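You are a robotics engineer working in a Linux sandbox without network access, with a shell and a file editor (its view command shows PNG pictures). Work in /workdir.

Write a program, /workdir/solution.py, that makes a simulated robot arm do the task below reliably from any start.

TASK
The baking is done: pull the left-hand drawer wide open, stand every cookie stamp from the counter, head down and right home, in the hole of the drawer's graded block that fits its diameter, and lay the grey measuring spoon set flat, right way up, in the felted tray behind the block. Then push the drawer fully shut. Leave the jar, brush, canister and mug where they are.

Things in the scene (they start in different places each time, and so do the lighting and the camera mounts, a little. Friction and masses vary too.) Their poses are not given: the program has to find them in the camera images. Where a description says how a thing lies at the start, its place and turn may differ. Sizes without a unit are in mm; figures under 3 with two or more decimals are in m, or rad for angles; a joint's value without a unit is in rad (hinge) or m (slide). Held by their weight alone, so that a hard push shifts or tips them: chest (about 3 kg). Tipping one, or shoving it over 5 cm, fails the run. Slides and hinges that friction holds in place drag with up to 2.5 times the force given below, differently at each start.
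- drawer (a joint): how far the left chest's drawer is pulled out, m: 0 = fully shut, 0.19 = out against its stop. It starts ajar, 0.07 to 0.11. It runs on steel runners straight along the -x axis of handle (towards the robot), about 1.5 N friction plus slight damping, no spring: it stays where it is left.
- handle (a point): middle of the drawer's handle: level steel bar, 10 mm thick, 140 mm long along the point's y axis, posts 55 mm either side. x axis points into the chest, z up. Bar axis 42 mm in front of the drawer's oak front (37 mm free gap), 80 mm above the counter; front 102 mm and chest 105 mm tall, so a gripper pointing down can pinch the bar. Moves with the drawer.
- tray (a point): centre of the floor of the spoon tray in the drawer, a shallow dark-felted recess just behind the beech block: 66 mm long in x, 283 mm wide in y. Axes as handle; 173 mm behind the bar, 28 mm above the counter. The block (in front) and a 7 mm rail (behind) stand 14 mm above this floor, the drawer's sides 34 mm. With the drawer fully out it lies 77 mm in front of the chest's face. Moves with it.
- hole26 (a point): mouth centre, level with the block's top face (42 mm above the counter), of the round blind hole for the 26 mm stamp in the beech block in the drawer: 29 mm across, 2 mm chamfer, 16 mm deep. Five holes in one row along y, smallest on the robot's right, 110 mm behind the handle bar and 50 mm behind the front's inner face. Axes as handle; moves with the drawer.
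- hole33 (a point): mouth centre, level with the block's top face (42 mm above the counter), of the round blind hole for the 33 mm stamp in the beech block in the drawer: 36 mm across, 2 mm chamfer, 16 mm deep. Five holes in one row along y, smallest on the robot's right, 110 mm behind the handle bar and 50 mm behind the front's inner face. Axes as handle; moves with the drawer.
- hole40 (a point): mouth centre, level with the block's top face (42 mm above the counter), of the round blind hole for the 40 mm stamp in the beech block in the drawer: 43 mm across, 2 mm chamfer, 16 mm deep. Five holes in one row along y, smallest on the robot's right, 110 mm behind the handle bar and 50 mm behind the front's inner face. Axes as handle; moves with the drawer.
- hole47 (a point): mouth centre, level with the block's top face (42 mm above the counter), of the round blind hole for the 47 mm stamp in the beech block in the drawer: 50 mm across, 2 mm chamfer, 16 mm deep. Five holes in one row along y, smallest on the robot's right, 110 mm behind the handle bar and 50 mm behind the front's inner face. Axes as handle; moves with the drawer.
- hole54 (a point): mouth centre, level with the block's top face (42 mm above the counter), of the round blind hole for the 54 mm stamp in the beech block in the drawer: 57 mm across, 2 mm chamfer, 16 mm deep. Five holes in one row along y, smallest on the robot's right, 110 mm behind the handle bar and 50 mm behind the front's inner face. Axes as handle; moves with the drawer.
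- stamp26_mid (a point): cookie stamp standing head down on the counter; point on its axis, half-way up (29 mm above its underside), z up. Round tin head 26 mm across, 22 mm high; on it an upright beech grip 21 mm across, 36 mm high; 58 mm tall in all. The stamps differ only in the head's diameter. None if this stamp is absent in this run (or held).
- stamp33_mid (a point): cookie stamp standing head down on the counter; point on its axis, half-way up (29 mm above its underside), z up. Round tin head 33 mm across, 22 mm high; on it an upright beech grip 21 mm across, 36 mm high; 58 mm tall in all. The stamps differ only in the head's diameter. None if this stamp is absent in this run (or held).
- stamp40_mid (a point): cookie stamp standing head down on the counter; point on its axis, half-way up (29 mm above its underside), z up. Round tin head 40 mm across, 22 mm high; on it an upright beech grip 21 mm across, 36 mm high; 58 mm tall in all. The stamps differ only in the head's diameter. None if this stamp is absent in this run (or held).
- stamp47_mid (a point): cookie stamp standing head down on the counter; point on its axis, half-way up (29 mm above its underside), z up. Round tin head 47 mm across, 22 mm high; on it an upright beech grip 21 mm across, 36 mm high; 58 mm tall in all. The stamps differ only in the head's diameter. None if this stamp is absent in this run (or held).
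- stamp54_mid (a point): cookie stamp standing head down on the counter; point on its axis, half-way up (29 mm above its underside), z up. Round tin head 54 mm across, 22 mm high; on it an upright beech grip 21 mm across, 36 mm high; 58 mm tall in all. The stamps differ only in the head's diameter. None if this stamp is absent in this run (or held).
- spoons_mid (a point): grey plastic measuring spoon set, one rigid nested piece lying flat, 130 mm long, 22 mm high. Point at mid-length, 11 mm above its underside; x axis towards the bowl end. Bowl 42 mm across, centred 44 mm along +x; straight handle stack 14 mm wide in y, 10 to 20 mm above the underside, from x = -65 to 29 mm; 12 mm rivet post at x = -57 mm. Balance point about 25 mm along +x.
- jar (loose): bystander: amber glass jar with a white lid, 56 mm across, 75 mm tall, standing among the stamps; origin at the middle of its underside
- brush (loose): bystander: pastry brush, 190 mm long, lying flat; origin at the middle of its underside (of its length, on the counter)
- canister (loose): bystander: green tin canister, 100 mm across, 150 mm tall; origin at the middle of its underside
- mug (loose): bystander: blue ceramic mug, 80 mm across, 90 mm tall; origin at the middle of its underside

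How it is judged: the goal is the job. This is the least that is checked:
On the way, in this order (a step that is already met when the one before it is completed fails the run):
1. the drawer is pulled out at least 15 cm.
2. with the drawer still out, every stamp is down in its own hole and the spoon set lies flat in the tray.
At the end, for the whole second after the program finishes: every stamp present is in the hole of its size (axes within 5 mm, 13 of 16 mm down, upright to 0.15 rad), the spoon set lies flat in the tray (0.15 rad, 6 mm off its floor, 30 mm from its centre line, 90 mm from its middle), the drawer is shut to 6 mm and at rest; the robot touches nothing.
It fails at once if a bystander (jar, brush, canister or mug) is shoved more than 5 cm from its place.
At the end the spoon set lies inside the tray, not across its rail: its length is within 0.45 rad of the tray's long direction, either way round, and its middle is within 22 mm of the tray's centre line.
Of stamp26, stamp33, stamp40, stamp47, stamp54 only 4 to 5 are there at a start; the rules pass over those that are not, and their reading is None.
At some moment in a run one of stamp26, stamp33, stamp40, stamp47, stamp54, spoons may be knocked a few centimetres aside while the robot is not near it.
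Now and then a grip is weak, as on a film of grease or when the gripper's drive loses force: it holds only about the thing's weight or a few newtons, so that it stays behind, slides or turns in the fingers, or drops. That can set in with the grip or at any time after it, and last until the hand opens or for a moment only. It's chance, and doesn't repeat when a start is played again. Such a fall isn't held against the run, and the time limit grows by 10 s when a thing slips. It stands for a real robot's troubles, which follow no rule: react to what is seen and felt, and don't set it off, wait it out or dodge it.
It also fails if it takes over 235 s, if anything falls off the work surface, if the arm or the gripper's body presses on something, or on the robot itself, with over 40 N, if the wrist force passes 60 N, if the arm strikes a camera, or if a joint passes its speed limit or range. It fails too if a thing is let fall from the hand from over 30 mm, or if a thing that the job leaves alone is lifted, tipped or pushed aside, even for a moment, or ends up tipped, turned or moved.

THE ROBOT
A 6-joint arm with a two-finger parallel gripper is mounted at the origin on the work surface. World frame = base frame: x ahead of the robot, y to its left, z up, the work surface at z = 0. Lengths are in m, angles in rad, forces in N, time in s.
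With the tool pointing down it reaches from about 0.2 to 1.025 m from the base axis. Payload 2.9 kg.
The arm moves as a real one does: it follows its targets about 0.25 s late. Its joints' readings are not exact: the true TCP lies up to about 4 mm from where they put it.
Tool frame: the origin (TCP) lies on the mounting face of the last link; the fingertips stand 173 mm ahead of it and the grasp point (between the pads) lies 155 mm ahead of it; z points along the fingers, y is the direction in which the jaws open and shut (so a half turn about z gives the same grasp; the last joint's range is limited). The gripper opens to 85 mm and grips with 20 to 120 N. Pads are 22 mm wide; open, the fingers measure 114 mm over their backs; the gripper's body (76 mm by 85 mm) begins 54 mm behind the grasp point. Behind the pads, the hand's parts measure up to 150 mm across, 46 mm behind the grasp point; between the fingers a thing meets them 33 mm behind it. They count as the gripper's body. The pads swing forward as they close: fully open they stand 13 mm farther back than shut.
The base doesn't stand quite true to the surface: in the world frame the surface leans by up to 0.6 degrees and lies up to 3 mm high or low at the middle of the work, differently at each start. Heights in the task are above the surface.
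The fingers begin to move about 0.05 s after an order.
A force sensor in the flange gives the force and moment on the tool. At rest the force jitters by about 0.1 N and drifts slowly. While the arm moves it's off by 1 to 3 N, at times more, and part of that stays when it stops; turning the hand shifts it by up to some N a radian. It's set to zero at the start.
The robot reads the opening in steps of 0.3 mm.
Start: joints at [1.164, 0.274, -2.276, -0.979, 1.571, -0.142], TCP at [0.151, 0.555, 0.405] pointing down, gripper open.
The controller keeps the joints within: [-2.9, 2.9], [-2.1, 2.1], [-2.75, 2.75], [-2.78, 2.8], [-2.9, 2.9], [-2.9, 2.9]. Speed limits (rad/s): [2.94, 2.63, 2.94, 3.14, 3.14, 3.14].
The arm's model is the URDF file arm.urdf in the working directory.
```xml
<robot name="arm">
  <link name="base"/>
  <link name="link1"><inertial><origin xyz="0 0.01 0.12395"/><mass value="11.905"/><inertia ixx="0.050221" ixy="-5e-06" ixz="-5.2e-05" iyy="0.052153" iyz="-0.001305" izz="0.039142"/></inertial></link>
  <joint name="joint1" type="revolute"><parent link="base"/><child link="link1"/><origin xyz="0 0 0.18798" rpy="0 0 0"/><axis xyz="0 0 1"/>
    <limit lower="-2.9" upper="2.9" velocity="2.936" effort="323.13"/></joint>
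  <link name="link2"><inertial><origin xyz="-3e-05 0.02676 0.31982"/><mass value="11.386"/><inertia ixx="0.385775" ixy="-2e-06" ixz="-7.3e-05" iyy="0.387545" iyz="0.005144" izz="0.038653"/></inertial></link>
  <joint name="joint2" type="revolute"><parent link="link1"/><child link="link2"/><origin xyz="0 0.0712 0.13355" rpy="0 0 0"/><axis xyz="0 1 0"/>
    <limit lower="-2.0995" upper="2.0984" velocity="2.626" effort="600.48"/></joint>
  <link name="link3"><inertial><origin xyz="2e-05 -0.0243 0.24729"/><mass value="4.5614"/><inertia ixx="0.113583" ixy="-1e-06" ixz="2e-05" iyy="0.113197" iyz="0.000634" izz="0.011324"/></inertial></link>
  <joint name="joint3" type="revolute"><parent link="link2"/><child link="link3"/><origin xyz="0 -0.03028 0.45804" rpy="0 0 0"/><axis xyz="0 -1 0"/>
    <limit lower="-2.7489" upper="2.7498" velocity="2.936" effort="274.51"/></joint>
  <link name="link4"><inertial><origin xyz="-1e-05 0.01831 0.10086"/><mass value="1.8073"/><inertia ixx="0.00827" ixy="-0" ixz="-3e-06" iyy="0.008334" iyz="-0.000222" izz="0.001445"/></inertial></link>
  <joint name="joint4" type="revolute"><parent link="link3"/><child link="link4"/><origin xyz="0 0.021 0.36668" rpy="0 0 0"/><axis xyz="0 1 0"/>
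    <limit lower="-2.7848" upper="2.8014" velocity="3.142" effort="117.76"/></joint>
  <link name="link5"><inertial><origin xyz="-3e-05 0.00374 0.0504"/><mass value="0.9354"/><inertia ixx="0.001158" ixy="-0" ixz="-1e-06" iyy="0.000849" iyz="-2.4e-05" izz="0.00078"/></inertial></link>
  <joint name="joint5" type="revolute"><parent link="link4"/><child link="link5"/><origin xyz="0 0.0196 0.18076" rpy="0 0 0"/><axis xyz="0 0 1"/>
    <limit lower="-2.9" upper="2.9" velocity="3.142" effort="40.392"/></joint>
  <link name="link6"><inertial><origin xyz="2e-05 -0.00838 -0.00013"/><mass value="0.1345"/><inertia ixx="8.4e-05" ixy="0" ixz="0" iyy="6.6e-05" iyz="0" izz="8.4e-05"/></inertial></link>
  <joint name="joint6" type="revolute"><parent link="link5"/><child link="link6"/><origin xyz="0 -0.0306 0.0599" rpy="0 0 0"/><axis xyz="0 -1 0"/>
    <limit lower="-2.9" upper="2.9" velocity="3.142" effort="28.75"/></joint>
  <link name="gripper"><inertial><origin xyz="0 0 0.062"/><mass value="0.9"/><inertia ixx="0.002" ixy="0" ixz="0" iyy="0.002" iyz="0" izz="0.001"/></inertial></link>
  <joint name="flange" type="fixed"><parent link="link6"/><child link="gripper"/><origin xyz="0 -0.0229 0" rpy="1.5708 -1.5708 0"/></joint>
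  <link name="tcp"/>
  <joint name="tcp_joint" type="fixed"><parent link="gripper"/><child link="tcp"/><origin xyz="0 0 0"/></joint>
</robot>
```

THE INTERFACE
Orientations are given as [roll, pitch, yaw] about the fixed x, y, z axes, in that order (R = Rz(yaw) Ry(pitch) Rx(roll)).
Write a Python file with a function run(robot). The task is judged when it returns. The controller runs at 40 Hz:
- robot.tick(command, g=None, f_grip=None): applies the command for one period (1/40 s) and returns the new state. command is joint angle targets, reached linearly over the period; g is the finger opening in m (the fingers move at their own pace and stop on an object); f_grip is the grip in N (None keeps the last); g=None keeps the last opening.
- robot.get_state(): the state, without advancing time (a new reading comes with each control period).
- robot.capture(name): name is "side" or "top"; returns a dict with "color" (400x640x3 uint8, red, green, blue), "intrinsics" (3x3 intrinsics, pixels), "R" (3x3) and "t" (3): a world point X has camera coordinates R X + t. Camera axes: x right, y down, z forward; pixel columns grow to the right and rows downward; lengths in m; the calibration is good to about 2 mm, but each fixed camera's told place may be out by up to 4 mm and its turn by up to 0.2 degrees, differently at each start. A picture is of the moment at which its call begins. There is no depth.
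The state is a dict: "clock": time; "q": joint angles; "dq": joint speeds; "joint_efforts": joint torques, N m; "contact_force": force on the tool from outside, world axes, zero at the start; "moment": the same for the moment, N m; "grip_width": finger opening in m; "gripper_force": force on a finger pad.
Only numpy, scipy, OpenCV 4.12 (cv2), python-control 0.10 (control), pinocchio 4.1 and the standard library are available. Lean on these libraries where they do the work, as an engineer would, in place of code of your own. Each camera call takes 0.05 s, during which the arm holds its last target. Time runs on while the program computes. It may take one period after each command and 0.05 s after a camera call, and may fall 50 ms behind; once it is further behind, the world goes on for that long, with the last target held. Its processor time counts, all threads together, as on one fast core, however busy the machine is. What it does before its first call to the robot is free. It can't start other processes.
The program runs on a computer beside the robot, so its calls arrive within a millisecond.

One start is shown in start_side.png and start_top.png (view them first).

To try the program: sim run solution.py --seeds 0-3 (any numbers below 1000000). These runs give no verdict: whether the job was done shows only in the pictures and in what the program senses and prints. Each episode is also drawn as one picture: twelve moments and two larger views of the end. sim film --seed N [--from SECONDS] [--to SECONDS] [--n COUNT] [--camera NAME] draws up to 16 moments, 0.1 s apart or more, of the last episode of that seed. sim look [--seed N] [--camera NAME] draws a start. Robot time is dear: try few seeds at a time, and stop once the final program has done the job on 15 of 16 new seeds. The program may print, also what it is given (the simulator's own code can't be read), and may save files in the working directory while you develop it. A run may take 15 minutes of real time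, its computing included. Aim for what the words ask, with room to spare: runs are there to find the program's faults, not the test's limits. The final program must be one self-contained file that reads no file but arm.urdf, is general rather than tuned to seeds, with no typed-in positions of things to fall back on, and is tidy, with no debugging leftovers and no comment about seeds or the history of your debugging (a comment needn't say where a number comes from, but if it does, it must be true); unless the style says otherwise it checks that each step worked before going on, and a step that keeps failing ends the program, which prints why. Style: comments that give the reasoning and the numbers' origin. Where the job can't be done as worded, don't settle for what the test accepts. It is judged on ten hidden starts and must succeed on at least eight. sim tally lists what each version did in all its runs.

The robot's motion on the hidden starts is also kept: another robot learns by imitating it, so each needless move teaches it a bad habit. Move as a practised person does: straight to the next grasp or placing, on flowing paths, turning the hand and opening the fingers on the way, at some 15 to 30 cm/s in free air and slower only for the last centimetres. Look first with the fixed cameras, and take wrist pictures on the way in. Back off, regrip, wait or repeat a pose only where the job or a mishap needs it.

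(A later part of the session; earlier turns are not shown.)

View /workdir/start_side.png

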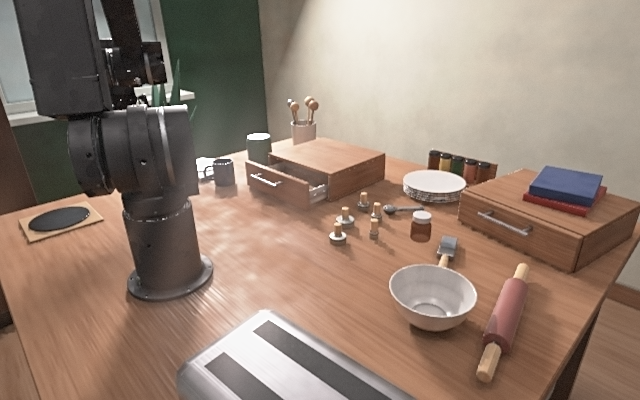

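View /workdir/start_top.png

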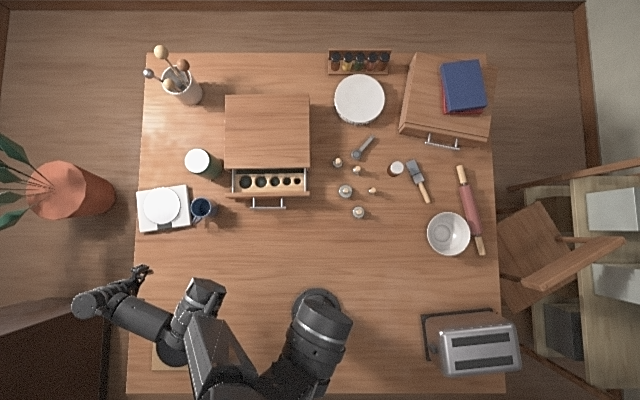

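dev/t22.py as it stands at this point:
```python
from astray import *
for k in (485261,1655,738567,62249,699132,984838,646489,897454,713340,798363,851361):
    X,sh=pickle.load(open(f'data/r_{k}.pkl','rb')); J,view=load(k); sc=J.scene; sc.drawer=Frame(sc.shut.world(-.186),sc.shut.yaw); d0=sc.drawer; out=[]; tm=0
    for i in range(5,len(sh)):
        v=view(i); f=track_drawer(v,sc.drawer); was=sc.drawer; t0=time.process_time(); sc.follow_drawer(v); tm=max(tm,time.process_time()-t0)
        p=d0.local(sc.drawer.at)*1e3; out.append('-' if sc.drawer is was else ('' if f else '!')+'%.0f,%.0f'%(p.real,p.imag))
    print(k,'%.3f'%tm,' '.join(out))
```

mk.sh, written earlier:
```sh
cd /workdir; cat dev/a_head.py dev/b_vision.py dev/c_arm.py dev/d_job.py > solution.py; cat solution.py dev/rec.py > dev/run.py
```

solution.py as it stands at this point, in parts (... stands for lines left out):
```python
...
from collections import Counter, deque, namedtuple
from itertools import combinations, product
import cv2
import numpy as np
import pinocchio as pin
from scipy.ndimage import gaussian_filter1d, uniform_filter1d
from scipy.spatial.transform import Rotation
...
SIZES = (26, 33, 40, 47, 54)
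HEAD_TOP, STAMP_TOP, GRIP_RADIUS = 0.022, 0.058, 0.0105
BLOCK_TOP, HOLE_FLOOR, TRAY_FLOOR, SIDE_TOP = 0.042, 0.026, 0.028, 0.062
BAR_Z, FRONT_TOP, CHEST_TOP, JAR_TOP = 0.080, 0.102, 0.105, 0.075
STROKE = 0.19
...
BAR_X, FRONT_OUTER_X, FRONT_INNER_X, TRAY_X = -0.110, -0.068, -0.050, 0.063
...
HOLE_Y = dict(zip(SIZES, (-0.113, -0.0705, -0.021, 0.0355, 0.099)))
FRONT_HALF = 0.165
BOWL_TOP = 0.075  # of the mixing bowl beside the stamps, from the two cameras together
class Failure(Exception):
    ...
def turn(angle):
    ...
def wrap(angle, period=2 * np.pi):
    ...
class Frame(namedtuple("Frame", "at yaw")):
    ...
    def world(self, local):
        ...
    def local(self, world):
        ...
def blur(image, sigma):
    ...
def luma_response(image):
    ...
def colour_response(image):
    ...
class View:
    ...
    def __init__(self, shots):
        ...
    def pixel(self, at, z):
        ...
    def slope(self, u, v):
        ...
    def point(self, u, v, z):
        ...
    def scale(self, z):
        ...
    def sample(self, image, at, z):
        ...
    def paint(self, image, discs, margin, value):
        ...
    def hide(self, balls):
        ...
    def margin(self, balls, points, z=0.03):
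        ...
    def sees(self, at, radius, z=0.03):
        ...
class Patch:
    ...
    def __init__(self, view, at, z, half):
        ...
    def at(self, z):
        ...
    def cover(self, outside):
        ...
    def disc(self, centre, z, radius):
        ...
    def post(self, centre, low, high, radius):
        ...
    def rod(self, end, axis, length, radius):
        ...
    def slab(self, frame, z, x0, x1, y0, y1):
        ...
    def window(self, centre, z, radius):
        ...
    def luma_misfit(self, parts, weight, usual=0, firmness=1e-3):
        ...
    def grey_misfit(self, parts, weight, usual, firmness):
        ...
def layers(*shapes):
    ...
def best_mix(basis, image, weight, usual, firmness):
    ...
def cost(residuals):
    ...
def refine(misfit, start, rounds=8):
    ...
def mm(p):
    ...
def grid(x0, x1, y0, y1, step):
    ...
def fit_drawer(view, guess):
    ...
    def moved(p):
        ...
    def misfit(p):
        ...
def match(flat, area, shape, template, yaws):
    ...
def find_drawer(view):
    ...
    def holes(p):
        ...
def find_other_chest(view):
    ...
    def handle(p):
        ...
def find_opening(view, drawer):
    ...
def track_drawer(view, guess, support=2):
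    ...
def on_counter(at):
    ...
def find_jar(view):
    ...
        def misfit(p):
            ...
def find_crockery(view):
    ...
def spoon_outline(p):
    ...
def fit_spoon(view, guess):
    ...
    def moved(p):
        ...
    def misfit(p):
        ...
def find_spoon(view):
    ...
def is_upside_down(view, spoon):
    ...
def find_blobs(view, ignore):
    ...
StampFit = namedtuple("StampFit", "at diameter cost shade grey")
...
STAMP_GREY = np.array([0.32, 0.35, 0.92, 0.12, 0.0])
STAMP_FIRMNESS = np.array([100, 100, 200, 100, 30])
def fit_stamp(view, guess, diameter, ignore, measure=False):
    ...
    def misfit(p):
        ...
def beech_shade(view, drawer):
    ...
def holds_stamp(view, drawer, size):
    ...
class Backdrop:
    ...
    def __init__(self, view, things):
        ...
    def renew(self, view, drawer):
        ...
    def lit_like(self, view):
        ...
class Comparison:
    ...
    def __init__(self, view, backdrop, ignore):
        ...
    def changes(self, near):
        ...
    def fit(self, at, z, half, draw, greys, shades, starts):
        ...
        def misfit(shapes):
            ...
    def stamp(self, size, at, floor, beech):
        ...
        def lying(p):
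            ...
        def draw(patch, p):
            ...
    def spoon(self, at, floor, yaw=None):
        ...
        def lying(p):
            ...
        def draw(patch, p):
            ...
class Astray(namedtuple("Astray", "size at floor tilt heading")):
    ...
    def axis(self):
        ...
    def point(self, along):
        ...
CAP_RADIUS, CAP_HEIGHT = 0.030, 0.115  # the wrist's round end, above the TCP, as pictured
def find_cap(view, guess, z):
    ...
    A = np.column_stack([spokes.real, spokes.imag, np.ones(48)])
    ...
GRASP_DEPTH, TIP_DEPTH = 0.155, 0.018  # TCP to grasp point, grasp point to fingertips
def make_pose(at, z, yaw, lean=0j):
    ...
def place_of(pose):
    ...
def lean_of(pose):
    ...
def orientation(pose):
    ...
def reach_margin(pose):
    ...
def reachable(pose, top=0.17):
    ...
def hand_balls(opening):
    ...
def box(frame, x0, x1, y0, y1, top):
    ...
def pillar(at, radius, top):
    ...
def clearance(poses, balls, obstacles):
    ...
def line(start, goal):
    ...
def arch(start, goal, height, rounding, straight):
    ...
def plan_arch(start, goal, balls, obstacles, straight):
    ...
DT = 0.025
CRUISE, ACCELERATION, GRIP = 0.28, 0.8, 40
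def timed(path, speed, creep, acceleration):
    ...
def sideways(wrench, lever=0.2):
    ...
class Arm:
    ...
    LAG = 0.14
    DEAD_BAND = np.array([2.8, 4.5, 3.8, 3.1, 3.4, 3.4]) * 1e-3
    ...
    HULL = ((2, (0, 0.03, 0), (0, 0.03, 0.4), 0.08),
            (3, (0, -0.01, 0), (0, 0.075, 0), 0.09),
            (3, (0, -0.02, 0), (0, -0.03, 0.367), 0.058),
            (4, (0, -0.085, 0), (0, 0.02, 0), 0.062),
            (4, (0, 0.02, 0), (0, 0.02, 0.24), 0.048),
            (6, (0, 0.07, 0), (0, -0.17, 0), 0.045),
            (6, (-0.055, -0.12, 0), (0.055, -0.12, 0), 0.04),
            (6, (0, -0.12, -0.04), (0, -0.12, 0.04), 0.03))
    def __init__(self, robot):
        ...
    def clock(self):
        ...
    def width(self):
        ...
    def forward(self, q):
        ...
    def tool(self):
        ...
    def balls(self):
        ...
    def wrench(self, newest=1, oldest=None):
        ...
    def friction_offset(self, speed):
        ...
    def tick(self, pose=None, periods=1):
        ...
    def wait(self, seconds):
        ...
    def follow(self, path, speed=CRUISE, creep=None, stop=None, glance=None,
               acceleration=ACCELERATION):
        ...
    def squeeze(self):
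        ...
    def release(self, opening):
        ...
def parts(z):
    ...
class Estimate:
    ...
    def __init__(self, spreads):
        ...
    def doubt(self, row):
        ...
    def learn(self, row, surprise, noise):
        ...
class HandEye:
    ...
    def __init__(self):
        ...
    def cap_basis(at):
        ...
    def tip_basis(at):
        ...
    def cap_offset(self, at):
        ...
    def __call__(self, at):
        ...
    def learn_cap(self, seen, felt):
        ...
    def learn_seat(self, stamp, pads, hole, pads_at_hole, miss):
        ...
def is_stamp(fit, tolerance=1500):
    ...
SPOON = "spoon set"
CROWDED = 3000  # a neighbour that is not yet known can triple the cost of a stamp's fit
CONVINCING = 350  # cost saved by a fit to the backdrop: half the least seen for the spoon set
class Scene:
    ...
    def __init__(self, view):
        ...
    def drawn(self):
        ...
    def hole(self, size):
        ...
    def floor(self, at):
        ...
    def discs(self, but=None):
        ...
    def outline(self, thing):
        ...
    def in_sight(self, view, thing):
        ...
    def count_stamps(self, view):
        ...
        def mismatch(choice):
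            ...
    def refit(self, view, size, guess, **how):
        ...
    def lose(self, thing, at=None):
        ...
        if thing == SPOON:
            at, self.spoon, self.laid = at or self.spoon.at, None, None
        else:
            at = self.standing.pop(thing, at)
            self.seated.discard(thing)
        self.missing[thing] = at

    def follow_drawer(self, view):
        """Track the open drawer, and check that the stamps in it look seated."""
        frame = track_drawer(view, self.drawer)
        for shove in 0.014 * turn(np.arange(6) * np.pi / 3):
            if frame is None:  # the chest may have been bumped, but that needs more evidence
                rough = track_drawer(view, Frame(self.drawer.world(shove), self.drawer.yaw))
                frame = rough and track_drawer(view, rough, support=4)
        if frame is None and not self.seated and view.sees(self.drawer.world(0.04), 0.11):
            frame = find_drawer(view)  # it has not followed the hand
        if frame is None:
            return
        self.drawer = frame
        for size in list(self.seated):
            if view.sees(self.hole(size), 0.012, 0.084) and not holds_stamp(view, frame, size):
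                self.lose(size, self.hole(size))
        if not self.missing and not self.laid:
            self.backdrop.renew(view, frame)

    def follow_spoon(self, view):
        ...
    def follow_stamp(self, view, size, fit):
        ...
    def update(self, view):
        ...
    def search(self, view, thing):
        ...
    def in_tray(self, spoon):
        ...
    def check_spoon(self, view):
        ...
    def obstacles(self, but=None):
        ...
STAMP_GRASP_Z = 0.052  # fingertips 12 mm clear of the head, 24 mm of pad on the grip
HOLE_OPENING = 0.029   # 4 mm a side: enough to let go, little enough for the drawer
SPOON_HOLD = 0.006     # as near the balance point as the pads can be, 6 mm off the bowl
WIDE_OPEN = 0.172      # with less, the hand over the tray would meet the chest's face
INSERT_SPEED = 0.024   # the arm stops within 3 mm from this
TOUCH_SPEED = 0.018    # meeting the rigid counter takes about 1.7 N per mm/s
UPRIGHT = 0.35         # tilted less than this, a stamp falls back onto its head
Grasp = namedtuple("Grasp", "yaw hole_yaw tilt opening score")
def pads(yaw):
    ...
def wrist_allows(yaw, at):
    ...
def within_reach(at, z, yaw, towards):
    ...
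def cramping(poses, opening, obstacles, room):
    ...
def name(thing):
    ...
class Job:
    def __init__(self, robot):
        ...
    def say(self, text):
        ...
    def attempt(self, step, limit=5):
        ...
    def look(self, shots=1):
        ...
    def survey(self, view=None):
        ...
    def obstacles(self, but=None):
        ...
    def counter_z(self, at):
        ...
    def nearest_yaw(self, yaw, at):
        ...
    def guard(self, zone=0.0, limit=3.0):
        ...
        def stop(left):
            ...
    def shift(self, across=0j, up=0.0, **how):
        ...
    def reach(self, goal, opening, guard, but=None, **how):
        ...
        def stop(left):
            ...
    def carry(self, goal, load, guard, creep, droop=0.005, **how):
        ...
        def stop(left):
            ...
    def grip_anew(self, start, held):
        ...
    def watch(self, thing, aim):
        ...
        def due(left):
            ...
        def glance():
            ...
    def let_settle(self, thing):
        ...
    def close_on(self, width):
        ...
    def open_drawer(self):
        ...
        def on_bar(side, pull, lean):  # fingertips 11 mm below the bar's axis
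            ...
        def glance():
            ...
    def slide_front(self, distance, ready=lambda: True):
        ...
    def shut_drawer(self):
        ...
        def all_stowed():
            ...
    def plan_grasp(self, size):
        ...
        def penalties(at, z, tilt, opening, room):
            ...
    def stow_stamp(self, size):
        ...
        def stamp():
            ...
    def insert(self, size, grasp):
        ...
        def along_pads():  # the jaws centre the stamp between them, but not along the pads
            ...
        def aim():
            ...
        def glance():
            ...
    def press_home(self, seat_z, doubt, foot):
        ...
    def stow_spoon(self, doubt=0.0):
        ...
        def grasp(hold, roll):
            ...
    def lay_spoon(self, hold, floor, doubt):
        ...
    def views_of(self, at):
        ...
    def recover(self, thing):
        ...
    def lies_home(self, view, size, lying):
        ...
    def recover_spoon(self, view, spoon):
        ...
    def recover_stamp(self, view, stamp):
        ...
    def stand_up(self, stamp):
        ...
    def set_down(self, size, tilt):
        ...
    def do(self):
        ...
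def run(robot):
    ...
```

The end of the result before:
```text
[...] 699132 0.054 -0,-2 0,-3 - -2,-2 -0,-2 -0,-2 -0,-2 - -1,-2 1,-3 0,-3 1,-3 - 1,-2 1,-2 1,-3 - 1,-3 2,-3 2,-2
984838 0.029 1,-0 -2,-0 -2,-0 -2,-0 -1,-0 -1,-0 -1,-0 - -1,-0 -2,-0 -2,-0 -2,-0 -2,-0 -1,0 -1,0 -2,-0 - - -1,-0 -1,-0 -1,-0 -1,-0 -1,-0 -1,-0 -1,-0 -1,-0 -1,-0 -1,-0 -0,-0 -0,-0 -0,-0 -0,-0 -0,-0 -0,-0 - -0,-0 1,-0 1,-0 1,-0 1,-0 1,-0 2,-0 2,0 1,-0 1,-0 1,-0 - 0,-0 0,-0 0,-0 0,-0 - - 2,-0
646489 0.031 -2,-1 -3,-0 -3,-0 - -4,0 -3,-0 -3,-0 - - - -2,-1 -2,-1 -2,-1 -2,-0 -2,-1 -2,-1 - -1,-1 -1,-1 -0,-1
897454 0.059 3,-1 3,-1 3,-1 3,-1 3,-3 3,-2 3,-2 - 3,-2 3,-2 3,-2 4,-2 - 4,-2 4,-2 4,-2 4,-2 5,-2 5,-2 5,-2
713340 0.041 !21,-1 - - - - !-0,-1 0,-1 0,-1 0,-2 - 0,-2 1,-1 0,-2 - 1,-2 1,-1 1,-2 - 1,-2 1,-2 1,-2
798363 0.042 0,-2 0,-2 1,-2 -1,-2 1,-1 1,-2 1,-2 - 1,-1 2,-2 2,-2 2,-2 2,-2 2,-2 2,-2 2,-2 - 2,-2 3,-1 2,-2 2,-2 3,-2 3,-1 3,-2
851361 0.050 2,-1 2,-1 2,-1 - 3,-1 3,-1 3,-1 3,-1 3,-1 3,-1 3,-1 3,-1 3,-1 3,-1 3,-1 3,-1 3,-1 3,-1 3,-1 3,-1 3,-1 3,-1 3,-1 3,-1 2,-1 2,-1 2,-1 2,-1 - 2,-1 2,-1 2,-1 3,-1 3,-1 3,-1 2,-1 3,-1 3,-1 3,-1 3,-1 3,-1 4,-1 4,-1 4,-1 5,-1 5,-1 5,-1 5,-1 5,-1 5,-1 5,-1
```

```bash
cd /workdir && python3 - <<'EOF'
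def B(a,b,new):
    global s
    i=s.index(a); j=s.index(b,i); s=s[:i]+new+s[j:]
p='dev/d_job.py'; s=open(p).read()
B("    def follow_drawer","        if frame is None:\n            return",'''    def locate_drawer(self, view):
        """The open drawer's frame, looked for ever more widely; None if it is hidden."""
        drawer = self.drawer
        frame = track_drawer(view, drawer)
        if frame or not view.sees(drawer.world(0.03 - 0.06j), 0.05):
            return frame
        for bump in 0.014 * turn(np.arange(6) * np.pi / 3):
            rough = track_drawer(view, Frame(drawer.world(bump), drawer.yaw))
            frame = rough and track_drawer(view, rough, support=4)
            if frame:
                return frame
        if not self.seated and not self.missing and view.sees(drawer.world(0.04), 0.11):
            return find_drawer(view)  # it has not followed the hand
        return None

    def follow_drawer(self, view):
        """Track the open drawer, and check that the stamps in it look seated."""
        frame = self.locate_drawer(view)
''')
open(p,'w').write(s)
EOF
sh dev/mk.sh; OMP_NUM_THREADS=1 python3 dev/t22.py | grep -v "stamps on" | cut -c1-110; sed -n 1,60p solution.py; sed -n '/^def beech_shade/,/^# ---.* hand and paths/p' solution.py
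```

```bash
cd /workdir && sed -n '/^# ---.* job$/,$p' solution.py | head -430; python3 - <<'EOF'
import ast,re
s=open('/workdir/solution.py').read(); t=ast.parse(s)
names=set()
for n in ast.walk(t):
    if isinstance(n,(ast.FunctionDef,ast.ClassDef)): names.add(n.name)
    if isinstance(n,ast.Name) and isinstance(n.ctx,ast.Store): names.add(n.id)
    if isinstance(n,ast.Attribute) and isinstance(n.ctx,ast.Store): names.add(n.attr)
    if isinstance(n,ast.alias): names.add((n.asname or n.name).split('.')[-1])
print('once:',[n for n in names if len(re.findall(r'\b'+n+r'\b',s))==1])
EOF
```

```text
485261 0.035 2,-2 2,-2 2,-2 - 2,-1 2,-1 - - - !-6,18 -4,18 - - -5,18 -5,18 -4,18 -3,18 - -4,18 -4,18 -1,25 -1,
1655 0.007 -0,-1 -5,-1 -4,-1 -5,-0 -5,-0 -4,-1 -4,-1 -3,-1 -3,-1 -4,-1 -4,-1 - -6,-1 -5,-1 -5,-1 -5,-1 - -5,-1
738567 0.007 1,-0 0,-2 -0,-2 - 0,-0 0,-0 -0,-0 - - 1,-1 1,-0 1,-1 1,0 1,0 1,-1 1,-1 1,-2 - 2,-1 2,-1 2,-1 2,-1
62249 0.006 -3,-0 -3,0 -3,0 -3,0 -3,-0 -3,-1 -3,-1 -3,-1 - -3,-1 -3,-1 -3,-1 - -2,-1 -2,-1 -2,-1 - -2,-1 -2,-1
699132 0.006 -0,-2 0,-3 - -2,-2 -0,-2 -0,-2 -0,-2 - -1,-2 1,-3 0,-3 1,-3 - 1,-2 1,-2 1,-3 - 1,-3 2,-3 2,-2
984838 0.007 1,-0 -2,-0 -2,-0 -2,-0 -1,-0 -1,-0 -1,-0 - -1,-0 -2,-0 -2,-0 -2,-0 -2,-0 -1,0 -1,0 -2,-0 - - -1,-
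646489 0.008 -2,-1 -3,-0 -3,-0 - -4,0 -3,-0 -3,-0 - - - -2,-1 -2,-1 -2,-1 -2,-0 -2,-1 -2,-1 - -1,-1 -1,-1 -0,-
897454 0.011 3,-1 3,-1 3,-1 3,-1 3,-3 3,-2 3,-2 - 3,-2 3,-2 3,-2 4,-2 - 4,-2 4,-2 4,-2 4,-2 5,-2 5,-2 5,-2
713340 0.026 !21,-1 - - - - !-0,-1 0,-1 0,-1 0,-2 - 0,-2 1,-1 0,-2 - 1,-2 1,-1 1,-2 - 1,-2 1,-2 1,-2
798363 0.006 0,-2 0,-2 1,-2 -1,-2 1,-1 1,-2 1,-2 - 1,-1 2,-2 2,-2 2,-2 2,-2 2,-2 2,-2 2,-2 - 2,-2 3,-1 2,-2 2,
851361 0.006 2,-1 2,-1 2,-1 - 3,-1 3,-1 3,-1 3,-1 3,-1 3,-1 3,-1 3,-1 3,-1 3,-1 3,-1 3,-1 3,-1 3,-1 3,-1 3,-1 
"""Open the drawer, put away the cookie stamps and the spoon set, shut the drawer.

Things are found by fitting their known shapes to the overhead picture.  The same
camera watches the round cap on the wrist, which ties its frame to the arm's to about
a millimetre; the wrist force sensor takes up what is left at the mouth of each hole.

Points in the plane are complex numbers x + iy (m), so a turn is a product.
"""
from collections import Counter, deque, namedtuple
from itertools import combinations, product

import cv2
import numpy as np
import pinocchio as pin
from scipy.ndimage import gaussian_filter1d, uniform_filter1d
from scipy.spatial.transform import Rotation

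cv2.setNumThreads(1)

# Sizes from the task; heights are above the counter.
SIZES = (26, 33, 40, 47, 54)
HEAD_TOP, STAMP_TOP, GRIP_RADIUS = 0.022, 0.058, 0.0105
BLOCK_TOP, HOLE_FLOOR, TRAY_FLOOR, SIDE_TOP = 0.042, 0.026, 0.028, 0.062
BAR_Z, FRONT_TOP, CHEST_TOP, JAR_TOP = 0.080, 0.102, 0.105, 0.075
STROKE = 0.19
# The drawer's frame: origin mid-way along the row of holes, x into the chest.
BAR_X, FRONT_OUTER_X, FRONT_INNER_X, TRAY_X = -0.110, -0.068, -0.050, 0.063
# Measured in the overhead pictures: 10 mm of wood between holes, the row centred on
# the handle, the front 330 mm wide.
HOLE_Y = dict(zip(SIZES, (-0.113, -0.0705, -0.021, 0.0355, 0.099)))
FRONT_HALF = 0.165
BOWL_TOP = 0.075  # of the mixing bowl beside the stamps, from the two cameras together


class Failure(Exception):
    """A step kept failing; the message says which."""


def turn(angle):
    return np.exp(1j * angle)


def wrap(angle, period=2 * np.pi):
    return (angle + period / 2) % period - period / 2


class Frame(namedtuple("Frame", "at yaw")):
    """A place and a heading in the plane."""

    def world(self, local):
        return self.at + local * turn(self.yaw)

    def local(self, world):
        return (world - self.at) * turn(-self.yaw)


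# ---------------------------------------------------------------------------- vision

def blur(image, sigma):
    return cv2.GaussianBlur(image, (0, 0), sigma)
def beech_shade(view, drawer):
    """The brightness of the block, just behind its holes."""
    strip = drawer.world(0.026 + 1j * np.linspace(-0.13, 0.06, 12))
    return np.median(view.sample(view.plain, strip, BLOCK_TOP))


def holds_stamp(view, drawer, size):
    """Whether a grip's end shows where that of a seated stamp would.

    In the pictures it is at least 0.8 times as bright as the block, a hole about 0.4 times.
    """
    end = drawer.world(1j * HOLE_Y[size]) + 0.003 * turn(np.arange(6))
    shade = view.sample(view.plain, end, HOLE_FLOOR + STAMP_TOP).mean()
    return shade > 0.62 * beech_shade(view, drawer)


class Backdrop:
    """The counter with bare wood painted over the loose things, and the drawer as last seen."""

    def __init__(self, view, things):
        covered = view.paint(np.zeros_like(view.hidden), things, 0.014, 1)
        self.plain = cv2.inpaint(view.plain, covered, 2, cv2.INPAINT_NS)
        self.grey = view.grey * (1 - covered)

    def renew(self, view, drawer):
        corners = drawer.world(np.array([-0.14 - 0.18j, 0.16 - 0.18j, 0.16 + 0.3j, -0.14 + 0.3j]))
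        area = np.zeros_like(view.hidden)
        cv2.fillConvexPoly(area, view.pixel(corners, BAR_Z).astype(int), 1)
        for old, new in ((self.plain, view.plain), (self.grey, view.grey)):
            cv2.copyTo(new, area * (1 - view.hidden), old)

    def lit_like(self, view):
        """Brightness and greyness, in the view's light; what is merely darker is shadow."""
        gain = np.clip(100 * view.plain / (self.plain + 1), 0, 255).astype(np.uint8)
        gain[view.hidden > 0] = 100
        lit = self.plain * cv2.medianBlur(gain, 27) / 100
        shadow = (view.plain < lit) & (view.grey < self.grey + 0.25)
        return np.where(shadow, view.plain, lit), self.grey


class Comparison:
    """Looks for a thing, in any attitude, by what differs from the backdrop."""

    def __init__(self, view, backdrop, ignore):
        self.view = view
        self.plain, self.grey = backdrop.lit_like(view)
        self.weight = view.paint(1 - view.hidden, ignore, 0.005, 0)

    def changes(self, near):
        """The pixels (u, v) at the strongest changes within 0.3 m of a place."""
        view = self.view
        change = abs(np.log((view.plain + 20) / (self.plain + 20))) + abs(view.grey - self.grey)
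        change = blur(self.weight * np.maximum(change - 0.2, 0), 3)
        v, u = np.nonzero((change == cv2.dilate(change, np.ones((13, 13)))) & (change > 0.04))
        at = view.point(u, v, 0.03)
        strength = change[v, u] * (on_counter(at) & (abs(at) > 0.36) & (abs(at - near) < 0.3))
        return [(u[k], v[k]) for k in np.argsort(-strength)[:3] if strength[k] > strength.max() / 2]

    def fit(self, at, z, half, draw, greys, shades, starts):
        """Best parameters for the shapes that `draw` makes, and the cost that they save.

        Each shape has a given greyness, and a given brightness unless that is 0.  Two
        shapes are held firmly to their greyness, or each could pass for the other.
        """
        patch = Patch(self.view, at, z, half)
        weight = self.weight[patch.box]
        tone, tint = (np.dstack([np.ones(weight.shape)] * len(greys) + [image[patch.box]])
                      for image in (self.plain, self.grey))

        firm = 1000 if len(greys) > 1 else 60
        shades, greys = np.array([*shades, 0]), np.array([*greys, 1])

        def misfit(shapes):
            shares = layers(*shapes)
            luma = patch.luma_misfit(shares * tone, weight, shades, 1e-3 + 3 * (shades > 0))[0]
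            return np.concatenate([luma, patch.grey_misfit(shares * tint, weight, greys, firm)[0]])

        starts = sorted(starts, key=lambda p: cost(misfit(draw(patch, p))))[:4]
        p, error = min((refine(lambda p: misfit(draw(patch, p)), start) for start in starts),
                       key=lambda fit: fit[1])
        return p, cost(misfit([0 * weight] * (len(greys) - 1))) - error

    def stamp(self, size, at, floor, beech):
        """A stamp that rests on a given floor near a place: (Astray, cost saved).

        Its grip is held to the brightness of beech, or a shadow would pass for it.
        """
        def lying(p):
            tilt = 0.05 * complex(p[2], p[3])
            return Astray(size, at + mm(p), floor, min(abs(tilt), np.pi / 2), np.angle(tilt))

        def draw(patch, p):
            stamp = lying(p)
            return (patch.rod(stamp.point(HEAD_TOP), stamp.axis, STAMP_TOP - HEAD_TOP, GRIP_RADIUS),
                    patch.rod(stamp.point(0), stamp.axis, HEAD_TOP, size / 2e3))

        # Upright, askew, or lying with its head or its grip at the change that was noticed.
        ways = turn(np.arange(12) * np.pi / 6)
        starts = [(shift, 0j) for shift in grid(-8, 9, -8, 9, 8).ravel()]
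        starts += [(5 * way, 11 * way) for way in ways]
        starts += [(shift * way, 30 * way) for way in ways
                   for shift in grid(-16, 26, -4, 5, 8).ravel()]
        p, saved = self.fit(at, floor + 0.025, 17, draw, (0.35, 0.9), (beech, 0),
                            [(s.real, s.imag, t.real, t.imag) for s, t in starts])
        return lying(p), saved

    def spoon(self, at, floor, yaw=None):
        """The spoon set near a place, at any heading if none is given: (Frame, cost saved)."""
        def lying(p):
            return Frame(at + mm(p), 0.02 * p[2])

        def draw(patch, p):
            return [patch.cover(spoon_outline(lying(p).local(patch.at(floor + 0.018))))]

        yaws = np.arange(24) * np.pi / 12 if yaw is None else [yaw]
        shifts = np.arange(-44, 30, 18) + 0j if yaw is None else [0j]
        starts = [((s * turn(y)).real, (s * turn(y)).imag, y / 0.02) for s in shifts for y in yaws]
        half = 32 if yaw is None else 22
        p, saved = self.fit(at, floor + 0.018, half, draw, [0.95], [0], starts)
        return lying(p), saved


class Astray(namedtuple("Astray", "size at floor tilt heading")):
    """A stamp, its middle over `at`, whose grip tilts from upright towards `heading`."""

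    @property
    def axis(self):
        level = np.sin(self.tilt) * turn(self.heading)
        return np.array([level.real, level.imag, np.cos(self.tilt)])

    def point(self, along):
        """The point on its axis at a distance from the head's underside."""
        foot_z = self.floor + self.size / 2e3 * np.sin(self.tilt)
        level = self.at - STAMP_TOP / 2 * complex(*self.axis[:2])
        return np.array([level.real, level.imag, foot_z]) + along * self.axis


CAP_RADIUS, CAP_HEIGHT = 0.030, 0.115  # the wrist's round end, above the TCP, as pictured


def find_cap(view, guess, z):
    """Centre of the wrist's cap from the edges along 48 spokes, or None if unclear."""
    spokes = turn(np.arange(48) * np.pi / 24)
    A = np.column_stack([spokes.real, spokes.imag, np.ones(48)])
    at = guess
    for span in (0.013, 0.006, 0.004):
        radii = CAP_RADIUS + np.arange(-span, span, 0.0005)
        rays = view.sample(view.luma, at + spokes[:, None] * radii, z)
        shade = np.median(view.sample(view.luma, at + 0.012 * spokes, z))
        unlike = np.minimum(abs(rays - shade), 0.6 * abs(rays - shade).max(1, keepdims=True))
        edge = radii[np.argmax(unlike >= np.maximum(10, 0.8 * unlike.max(1, keepdims=True)), 1)]
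        weight = 1.0 * (unlike.max(1) > 10)
        circle = np.array([0, 0, CAP_RADIUS])
        for tolerance in (span, span / 2, 0.0015, 0.001):
            trust = weight / (1 + ((A @ circle - edge) / tolerance) ** 2) ** 2
            circle = np.linalg.solve((A.T * trust) @ A + 1e-6 * np.eye(3), A.T @ (trust * edge))
        at += complex(*circle[:2])
    on_circle = weight @ (abs(A @ circle - edge) < 0.0015)
    return at if on_circle >= 26 and abs(circle[2] - CAP_RADIUS) < 0.002 else None


# -------------------------------------------------------------------- hand and paths
```

```text
# ------------------------------------------------------------------------------- job

STAMP_GRASP_Z = 0.052  # fingertips 12 mm clear of the head, 24 mm of pad on the grip
HOLE_OPENING = 0.029   # 4 mm a side: enough to let go, little enough for the drawer
SPOON_HOLD = 0.006     # as near the balance point as the pads can be, 6 mm off the bowl
WIDE_OPEN = 0.172      # with less, the hand over the tray would meet the chest's face
INSERT_SPEED = 0.024   # the arm stops within 3 mm from this
TOUCH_SPEED = 0.018    # meeting the rigid counter takes about 1.7 N per mm/s
UPRIGHT = 0.35         # tilted less than this, a stamp falls back onto its head
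Grasp = namedtuple("Grasp", "yaw hole_yaw tilt opening score")


def pads(yaw):
    """Unit vector along the pads' width."""
    return 1j * turn(yaw)


def wrist_allows(yaw, at):
    """The last joint stands at about bearing - yaw - 1.75 rad, and ends at 2.9 rad."""
    return abs(np.angle(at) - yaw - 1.75) < 2.5


def within_reach(at, z, yaw, towards):
    """The most upright pose at a place that the arm can take, leaning `towards`."""
    for lean in np.arange(0, 0.6, 0.02):
        pose = make_pose(at, z, yaw, lean * towards / abs(towards))
        if reachable(pose):
            return pose
    raise Failure(f"the place ({at.real:.2f}, {at.imag:.2f}) is too near the base to reach")


def cramping(poses, opening, obstacles, room):
    """A penalty, 1 at 4 mm, for lacking `room` round the hand."""
    lack = np.maximum(room - clearance(poses, hand_balls(opening), obstacles), 0)
    return (lack / 0.004) ** 2


def name(thing):
    return thing if thing == SPOON else f"{thing} mm stamp"


class Job:
    def __init__(self, robot):
        self.robot, self.arm, self.to_arm = robot, Arm(robot), HandEye()
        self.slope = Estimate([0.008, 0.008])  # of the counter: 0.6 degrees and joint errors
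        self.tries = Counter()
        self.last_held = None  # where the pads last pressed on a carried thing
        self.camera = self.look(3)
        self.scene = Scene(self.camera)
        self.middle = (self.scene.drawer.at + np.mean(list(self.scene.standing.values()))) / 2
        self.say(f"stamps on the counter: {sorted(self.scene.standing)}")

    def say(self, text):
        print(f"{self.arm.clock:5.1f} s  {text}")

    def attempt(self, step, limit=5):
        self.tries[step] += 1
        if self.tries[step] > limit:
            raise Failure(f"{limit} tries were not enough to {step}")

    def look(self, shots=1):
        """Take pictures, mask the arm in them and check the hand against the camera."""
        cap = self.arm.tool().act(np.array([0, 0, -GRASP_DEPTH - CAP_HEIGHT]))
        view = View([self.robot.capture("top") for _ in range(shots)])
        balls, felt = self.arm.balls(), complex(*cap[:2])
        view.hide(balls[balls[:, 2] > cap[2] + 0.1])
        level = abs(lean_of(self.arm.pose)) < 0.25
        if level and on_counter(felt) and view.sees(felt, 0.02, cap[2]):
            seen = find_cap(view, felt - self.to_arm.cap_offset(felt), cap[2])
            if seen is not None:
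                self.to_arm.learn_cap(seen, felt)
        view.hide(balls)
        return view

    def survey(self, view=None):
        moved = self.scene.update(view or self.look())
        if moved:
            self.say("moved: " + ", ".join(map(name, moved)))
        return moved

    # ---- moving

    def obstacles(self, but=None):
        return [(self.to_arm(at), *rest) for at, *rest in self.scene.obstacles(but)]

    def counter_z(self, at):
        """The counter's height; its slope is taken about the middle of the work."""
        return parts(at - self.middle) @ self.slope.mean

    def nearest_yaw(self, yaw, at):
        """Of a grasp and its half turn, the one that needs less turning."""
        options = [y for y in yaw + np.pi * np.arange(-3, 4) if wrist_allows(y, at)]
        return min(options, key=lambda y: abs(y - self.arm.pose[3]))

    def guard(self, zone=0.0, limit=3.0):
        """A stop condition: a force step within `zone` of the goal, or any hard knock."""
        arm, start, calm = self.arm, self.arm.clock, []

        def stop(left):
            if left >= zone:
                wrench = arm.wrench(1, 2)
                hard = max(abs(wrench[2]), abs(sideways(wrench))) > 9
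                return hard and arm.clock > start + 0.35 and "knock"
            if not calm:
                calm.append(arm.wrench(1, 6))
            step = arm.wrench() - calm[0]
            calm[0] = calm[0] + 0.1 * step
            return max(step[2], abs(sideways(step))) > limit and "touch"
        return stop

    def shift(self, across=0j, up=0.0, **how):
        pose = self.arm.pose
        return self.arm.follow(line(pose, pose + make_pose(across, up, 0)), **how)

    def reach(self, goal, opening, guard, but=None, **how):
        """Go to a pose with an empty hand, setting the fingers once they are clear."""
        arm, start = self.arm, self.arm.pose

        def stop(left):
            if np.linalg.norm((arm.pose - start)[:3]) > 0.035 or left < 0.05:
                arm.opening = opening
            return guard(left)

        balls, straight = hand_balls(max(opening, arm.width)), (0.028, 0.028 * (goal[2] < 0.15))
        path = plan_arch(start, goal, balls, self.obstacles(but), straight)
        # A leaning hand draws back along its fingers, lest they hook what is between them.
        risen = np.clip(np.maximum.accumulate(path[:, 2]) - start[2], 0, 0.028)
        path[:, :2] += np.outer(risen * np.clip(np.linspace(2, -0.5, len(path)), 0, 1), start[4:])
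        return arm.follow(path, stop=stop, **how)

    def carry(self, goal, load, guard, creep, droop=0.005, **how):
        """Take a held thing, given as balls in the world, to a pose.

        Returns "lost", or what `guard` said over the goal.  A grip that goes weak as the
        thing is lifted is taken anew.  Later on, the thing is taken to hang lower by up
        to `droop`, on top of the 10 mm always allowed, and is let down slowly from higher.
        """
        arm, start, held = self.arm, self.arm.pose, self.arm.width
        tool, sag, wary, weak_for = arm.tool(), 0.010, False, 0.0
        self.last_held = place_of(start)

        def stop(left):
            nonlocal weak_for
            if arm.width < held - 0.006:
                return "lost"
            force = arm.state["gripper_force"]
            weak_for = (weak_for + DT) * (force < 0.7 * GRIP)
            if force > 1 and arm.width > held - 0.001:
                self.last_held = place_of(arm.pose)
            if left > 0.08 and np.linalg.norm((arm.pose - start)[:3]) < 0.022:
                return weak_for and "slack"  # going straight up, it can meet nothing
            # Lapses of 0.1 s were seen to let a stamp slide by no more than 6 mm.
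            return "weak" if weak_for > 0.15 and left > 0.08 and not wary else guard(left)

        while True:
            carried = [(*tool.actInv(ball[:3] - [0, 0, sag]), ball[3]) for ball in load]
            path = plan_arch(arm.pose, goal, np.vstack([hand_balls(held), carried]),
                             self.obstacles(), (0.022 * (not wary), 0.025 + sag))
            verdict = arm.follow(path, creep=(creep[0] + 0.02 * wary, creep[1]), stop=stop, **how)
            if arm.width < held - 0.006 and verdict != "slack":
                return "lost"
            struck = verdict == "knock" and abs(place_of(arm.pose - goal)) > 0.008
            if not struck and verdict not in ("slack", "weak"):
                return verdict
            self.say("the load met something" if struck else "the grip has gone weak")
            self.attempt("carry a thing safely", 8)
            if verdict == "slack":
                if not self.grip_anew(start, held):
                    return "lost"
            else:
                if struck:
                    self.shift(0j, 0.02)
                sag, wary = sag + (0.02 if struck else droop), True

    def grip_anew(self, start, held):
        """Set a barely lifted thing back, if it came along at all, and take hold again."""
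        arm, guard = self.arm, self.guard(1, 4)
        arm.wait(0.1)
        arm.follow(line(arm.pose, start), TOUCH_SPEED,
                   stop=lambda left: arm.width < held - 0.002 or guard(left))
        arm.opening = held + 0.018
        arm.wait(0.1 + (arm.opening - arm.width) / 0.15)  # the fingers move at 0.15 m/s
        if arm.follow(line(arm.pose, start), TOUCH_SPEED, stop=self.guard(1, 4)):
            return False
        arm.squeeze()
        if abs(arm.width - held) > 0.003:
            arm.release(held + 0.018)
        return arm.opening == 0

    def watch(self, thing, aim):
        """A glance for `follow`: a last look at a thing, before the arm comes to hide it."""
        first, outline, margins = aim(), self.scene.outline(thing), deque([0.0], maxlen=2)

        def due(left):
            margins.append(self.camera.margin(self.arm.balls(), outline))
            soon = margins[1] + 2 * (margins[1] - margins[0])
            return margins[1] > 0.004 and (left < 0.16 or soon < 0.008)

        def glance():
            if thing in self.survey() or self.scene.missing or self.scene.drawn < WIDE_OPEN:
                return None
            return aim() - first
        return due, glance

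    def let_settle(self, thing):
        """Watch a knocked thing until it is still; it counts as missing if the arm hides it."""
        while thing not in self.scene.missing:
            self.attempt("catch a thing at rest", 20)
            view = self.look()
            if not self.scene.in_sight(view, thing):
                self.scene.lose(thing)
            elif thing in self.survey(view):
                self.arm.wait(0.25)
            else:
                return

    def close_on(self, width):
        """Grip, looking round while the fingers close; whether `width` is between them."""
        arm = self.arm
        arm.opening = 0
        arm.tick()
        self.scene.follow_drawer(self.look())
        arm.squeeze()
        return abs(arm.width + 0.0013 - width) < 0.003  # the pads give by 1.3 mm

    # ---- the drawer

    def open_drawer(self):
        """Draw the drawer out to just short of its stop, the jaws loosely round the bar.

        A hard pinch would lift the light chest, since the counter is not quite level.
        Near the base the hand must lean about the bar; beyond 0.22 rad its knuckle
        would meet the drawer's front.
        """
        arm, scene = self.arm, self.scene
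        self.attempt("open the drawer", 4)
        drawer, axis = scene.drawer, turn(scene.drawer.yaw)
        yaw = self.nearest_yaw(drawer.yaw, drawer.at)

        def on_bar(side, pull, lean):  # fingertips 11 mm below the bar's axis
            at = self.to_arm(drawer.world(complex(BAR_X - pull, side)))
            return make_pose(at + 0.007 * lean * axis, BAR_Z + TIP_DEPTH - 0.011, yaw, lean * axis)

        grips = ([(0, lean) for lean in np.arange(0, 0.13, 0.03)]
                 + [(0.03, lean) for lean in np.arange(0.12, 0.225, 0.025)])
        side, pull, lean = next(((side, pull, lean)
                                 for pull in np.arange(STROKE - 0.004 - scene.drawn, 0.01, -0.005)
                                 for side, lean in grips if reachable(on_bar(side, pull, lean))),
                                (0, 0, 0))
        if not pull:  # the bar is out of reach, but the front's rim is 60 mm farther off
            self.slide_front(scene.drawn + 0.004 - STROKE)
            return
        first_lean = 0 if reachable(on_bar(side, 0, 0)) else lean / 2
        goal = on_bar(side, 0, first_lean)

        def glance():
            self.look()
            return place_of(on_bar(side, 0, first_lean) - goal)

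        if self.reach(goal, 0.028, self.guard(0.03, 5), creep=(0.012, 0.06),
                      glance=(lambda left: left < 0.11, glance)):
            self.say("the fingers met something at the handle")
            self.shift(0j, 0.04)
            return
        arm.opening = 0.0115
        arm.wait(0.1)
        self.look()
        arm.follow(line(arm.pose, on_bar(side, pull + 0.001, lean)), 0.15, (0.006, 0.03),
                   lambda left: abs(sideways(arm.wrench(1, 2))) > 10 and left < pull - 0.01,
                   acceleration=0.25)
        bar = place_of(arm.pose) - self.to_arm(drawer.at) + drawer.at
        lag = (arm.width - arm.opening) / 2  # weak fingers are forced apart by the drag
        scene.drawer = Frame(drawer.world(drawer.local(bar).real - BAR_X + lag), drawer.yaw)
        arm.release(0.018)
        self.say(f"handle drawn out to {scene.drawn * 1e3:.0f} mm")

    def slide_front(self, distance, ready=lambda: True):
        """Slide the drawer in (or out, if negative) with closed fingers on its front's rim.

        `ready` may call it off once the fingers are in place.  Returns what stopped them.
        """
        arm, scene = self.arm, self.scene
        drawer, way = scene.drawer, np.sign(distance)
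        axis, face = turn(drawer.yaw), FRONT_OUTER_X if way > 0 else FRONT_INNER_X
        at = self.to_arm(drawer.world(face - way * 0.018))  # 7 mm clear of the 22 mm pads
        yaw = self.nearest_yaw(drawer.yaw + np.pi / 2, at)
        start, end = (within_reach(at + d * axis, FRONT_TOP + TIP_DEPTH - 0.022, yaw, axis)
                      for d in (0, distance + way * 0.007))
        if self.reach(start, 0, self.guard(0.02, 5), creep=(0.01, 0.08)) or not ready():
            return "off"
        hit = arm.follow(line(start, end), 0.17, (0.018, 0.02), self.guard(0.016, 4),
                         acceleration=0.25)
        slid = ((complex(*arm.tool().translation[:2]) - at) / axis).real - way * 0.007
        scene.drawer = Frame(drawer.world(slid), drawer.yaw)
        arm.follow([arm.pose + make_pose(-way * back * axis, up, 0)
                    for back, up in ((0, 0), (0.004, 0.002), (0.007, 0.012), (0.008, 0.045))])
        return hit

    def shut_drawer(self):
        """Push until the front is felt to meet the chest; whether it did so where expected."""
        scene = self.scene
        self.attempt("shut the drawer", 4)
        was = scene.drawn

        def all_stowed():
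            if was > WIDE_OPEN - 0.02:
                view = self.look()
                scene.follow_drawer(view)
                scene.check_spoon(view)
            return not scene.missing

        hit = self.slide_front(was + 0.008, all_stowed)
        if hit is None:  # still no resistance: the chest stands farther off than was seen
            scene.shut = Frame(scene.drawer.world(0.008), scene.drawer.yaw)
        elif hit != "off" and scene.drawn > 0.015:
            self.say(f"the drawer jams {scene.drawn * 1e3:.0f} mm out")
            self.open_drawer()
        elif hit != "off":  # a second push that gains nothing also shows that it is home
            return scene.drawn < 0.004 or was - scene.drawn < 0.002
        return False

    # ---- the stamps

    def plan_grasp(self, size):
        """Headings at the stamp and at its hole with room for the hand and little turning.

        A tilt about the jaws' line, kept from pick to place, brings near places in reach.
        """
        at, hole = self.to_arm(self.scene.standing[size]), self.to_arm(self.scene.hole(size))
        obstacles, now = self.obstacles(but=size), self.arm.pose[3]
        yaws = now + np.arange(-12, 13) * np.pi / 12

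        def penalties(at, z, tilt, opening, room):
            poses = np.array([make_pose(at, z, yaw, tilt * pads(yaw)) for yaw in yaws])
            usable = reachable(poses) & wrist_allows(yaws, at)
            return np.where(usable, cramping(poses, opening, obstacles, room), np.inf)

        best = Grasp(0, 0, 0, 0, np.inf)
        for tilt in (0, 0.06, -0.06, 0.12, -0.12, 0.2, -0.2, 0.3, -0.3):
            if best.score < 8 * abs(tilt):
                break
            place = penalties(hole, STAMP_GRASP_Z + HOLE_FLOOR, tilt, HOLE_OPENING, 0.009)
            for opening, penalty in ((0.042, 0), (0.034, 1)):
                pick = penalties(at, STAMP_GRASP_Z, tilt, opening, 0.013) + 0.5 * abs(yaws - now)
                score = (pick[:, None] + place + 0.6 * abs(yaws[:, None] - yaws)
                         + 8 * abs(tilt) + penalty)
                i, j = np.unravel_index(score.argmin(), score.shape)
                if score[i, j] < best.score:
                    best = Grasp(yaws[i], yaws[j], tilt, opening, score[i, j])
        if best.score == np.inf:
            raise Failure(f"the {name(size)} is out of reach")
        return best

    def stow_stamp(self, size):
        arm, scene = self.arm, self.scene
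        grasp = self.plan_grasp(size)

        def stamp():
            return self.to_arm(scene.standing[size])

        goal = make_pose(stamp(), STAMP_GRASP_Z, grasp.yaw, grasp.tilt * pads(grasp.yaw))
        hit = self.reach(goal, grasp.opening, self.guard(0.04, 4), size, creep=(0.006, 0.04),
                         glance=self.watch(size, stamp))
        if hit == "changed":
            self.let_settle(size)
            return
        self.attempt(f"seat the {name(size)}")
        if hit or not self.close_on(2 * GRIP_RADIUS):
            self.say(f"the {name(size)} is not where it was seen")
            arm.release(grasp.opening)
            scene.lose(size)
            return
        outcome = self.insert(size, grasp)
        if outcome == "home":
            arm.release(HOLE_OPENING)
            scene.seated.add(size)
            self.say(f"{name(size)} seated")
        elif outcome == "lost":
            self.say(f"the {name(size)} slipped from the fingers")
            scene.lose(size, self.last_held)
        else:
            self.say(f"the {name(size)} does not go in")
            larger = size + 7
            if larger in set(SIZES) - set(scene.measured) and scene.measured[size] > size + 1.5:
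                self.say(f"it looked large, so it must be the {name(larger)}")
                scene.measured[larger], size = scene.measured.pop(size), larger
            self.set_down(size, 0)

    def insert(self, size, grasp):
        """Carry the gripped stamp to its hole and into it: "home", "lost" or "stuck"."""
        arm, scene = self.arm, self.scene
        tool, seen = arm.tool(), scene.standing.pop(size)
        hand, pick, place = complex(*tool.translation[:2]), pads(grasp.yaw), pads(grasp.hole_yaw)

        def along_pads():  # the jaws centre the stamp between them, but not along the pads
            return ((self.to_arm(seen) - hand) / pick).real

        def aim():
            return self.to_arm(scene.hole(size)) - along_pads() * place

        def glance():
            self.look()
            return aim() - first

        first, foot = aim(), hand + along_pads() * pick
        rim = foot + (size / 2e3 - 0.004) * turn(np.arange(10) * np.pi / 5)
        step, guard = parts(first - hand), self.guard()
        seat_z = tool.translation[2] + HOLE_FLOOR + step @ self.slope.mean
        doubt = self.slope.doubt(step)
        slow = BLOCK_TOP - HOLE_FLOOR + 0.007 + doubt  # time to settle above the mouth
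        hit = self.carry(make_pose(first, seat_z, grasp.hole_yaw, grasp.tilt * place),
                         np.array([(p.real, p.imag, 0.004, 0.004) for p in rim]),
                         lambda left: "there" if left < slow else guard(left),
                         (slow, INSERT_SPEED), glance=(lambda left: left < 0.13, glance))
        if hit == "lost":
            return "lost"
        if hit == "knock":  # it hangs low, and has met the block early
            self.shift(0j, 0.010)
            arm.wait(0.25)
        z = self.press_home(seat_z, doubt, tool.actInv(np.array([*parts(foot), 0])))
        if z is None:
            return "lost" if arm.width < 0.012 else "stuck"
        miss = complex(*arm.tool().translation[:2]) - aim()
        self.slope.learn(step, z - seat_z, 0.001)
        self.to_arm.learn_seat(seen, pick, first, place, miss)
        return "home"

    def press_home(self, seat_z, doubt, foot):
        """Lower the held stamp into its hole; the hand's height once it is home, or None.

once: ['__call__']
```

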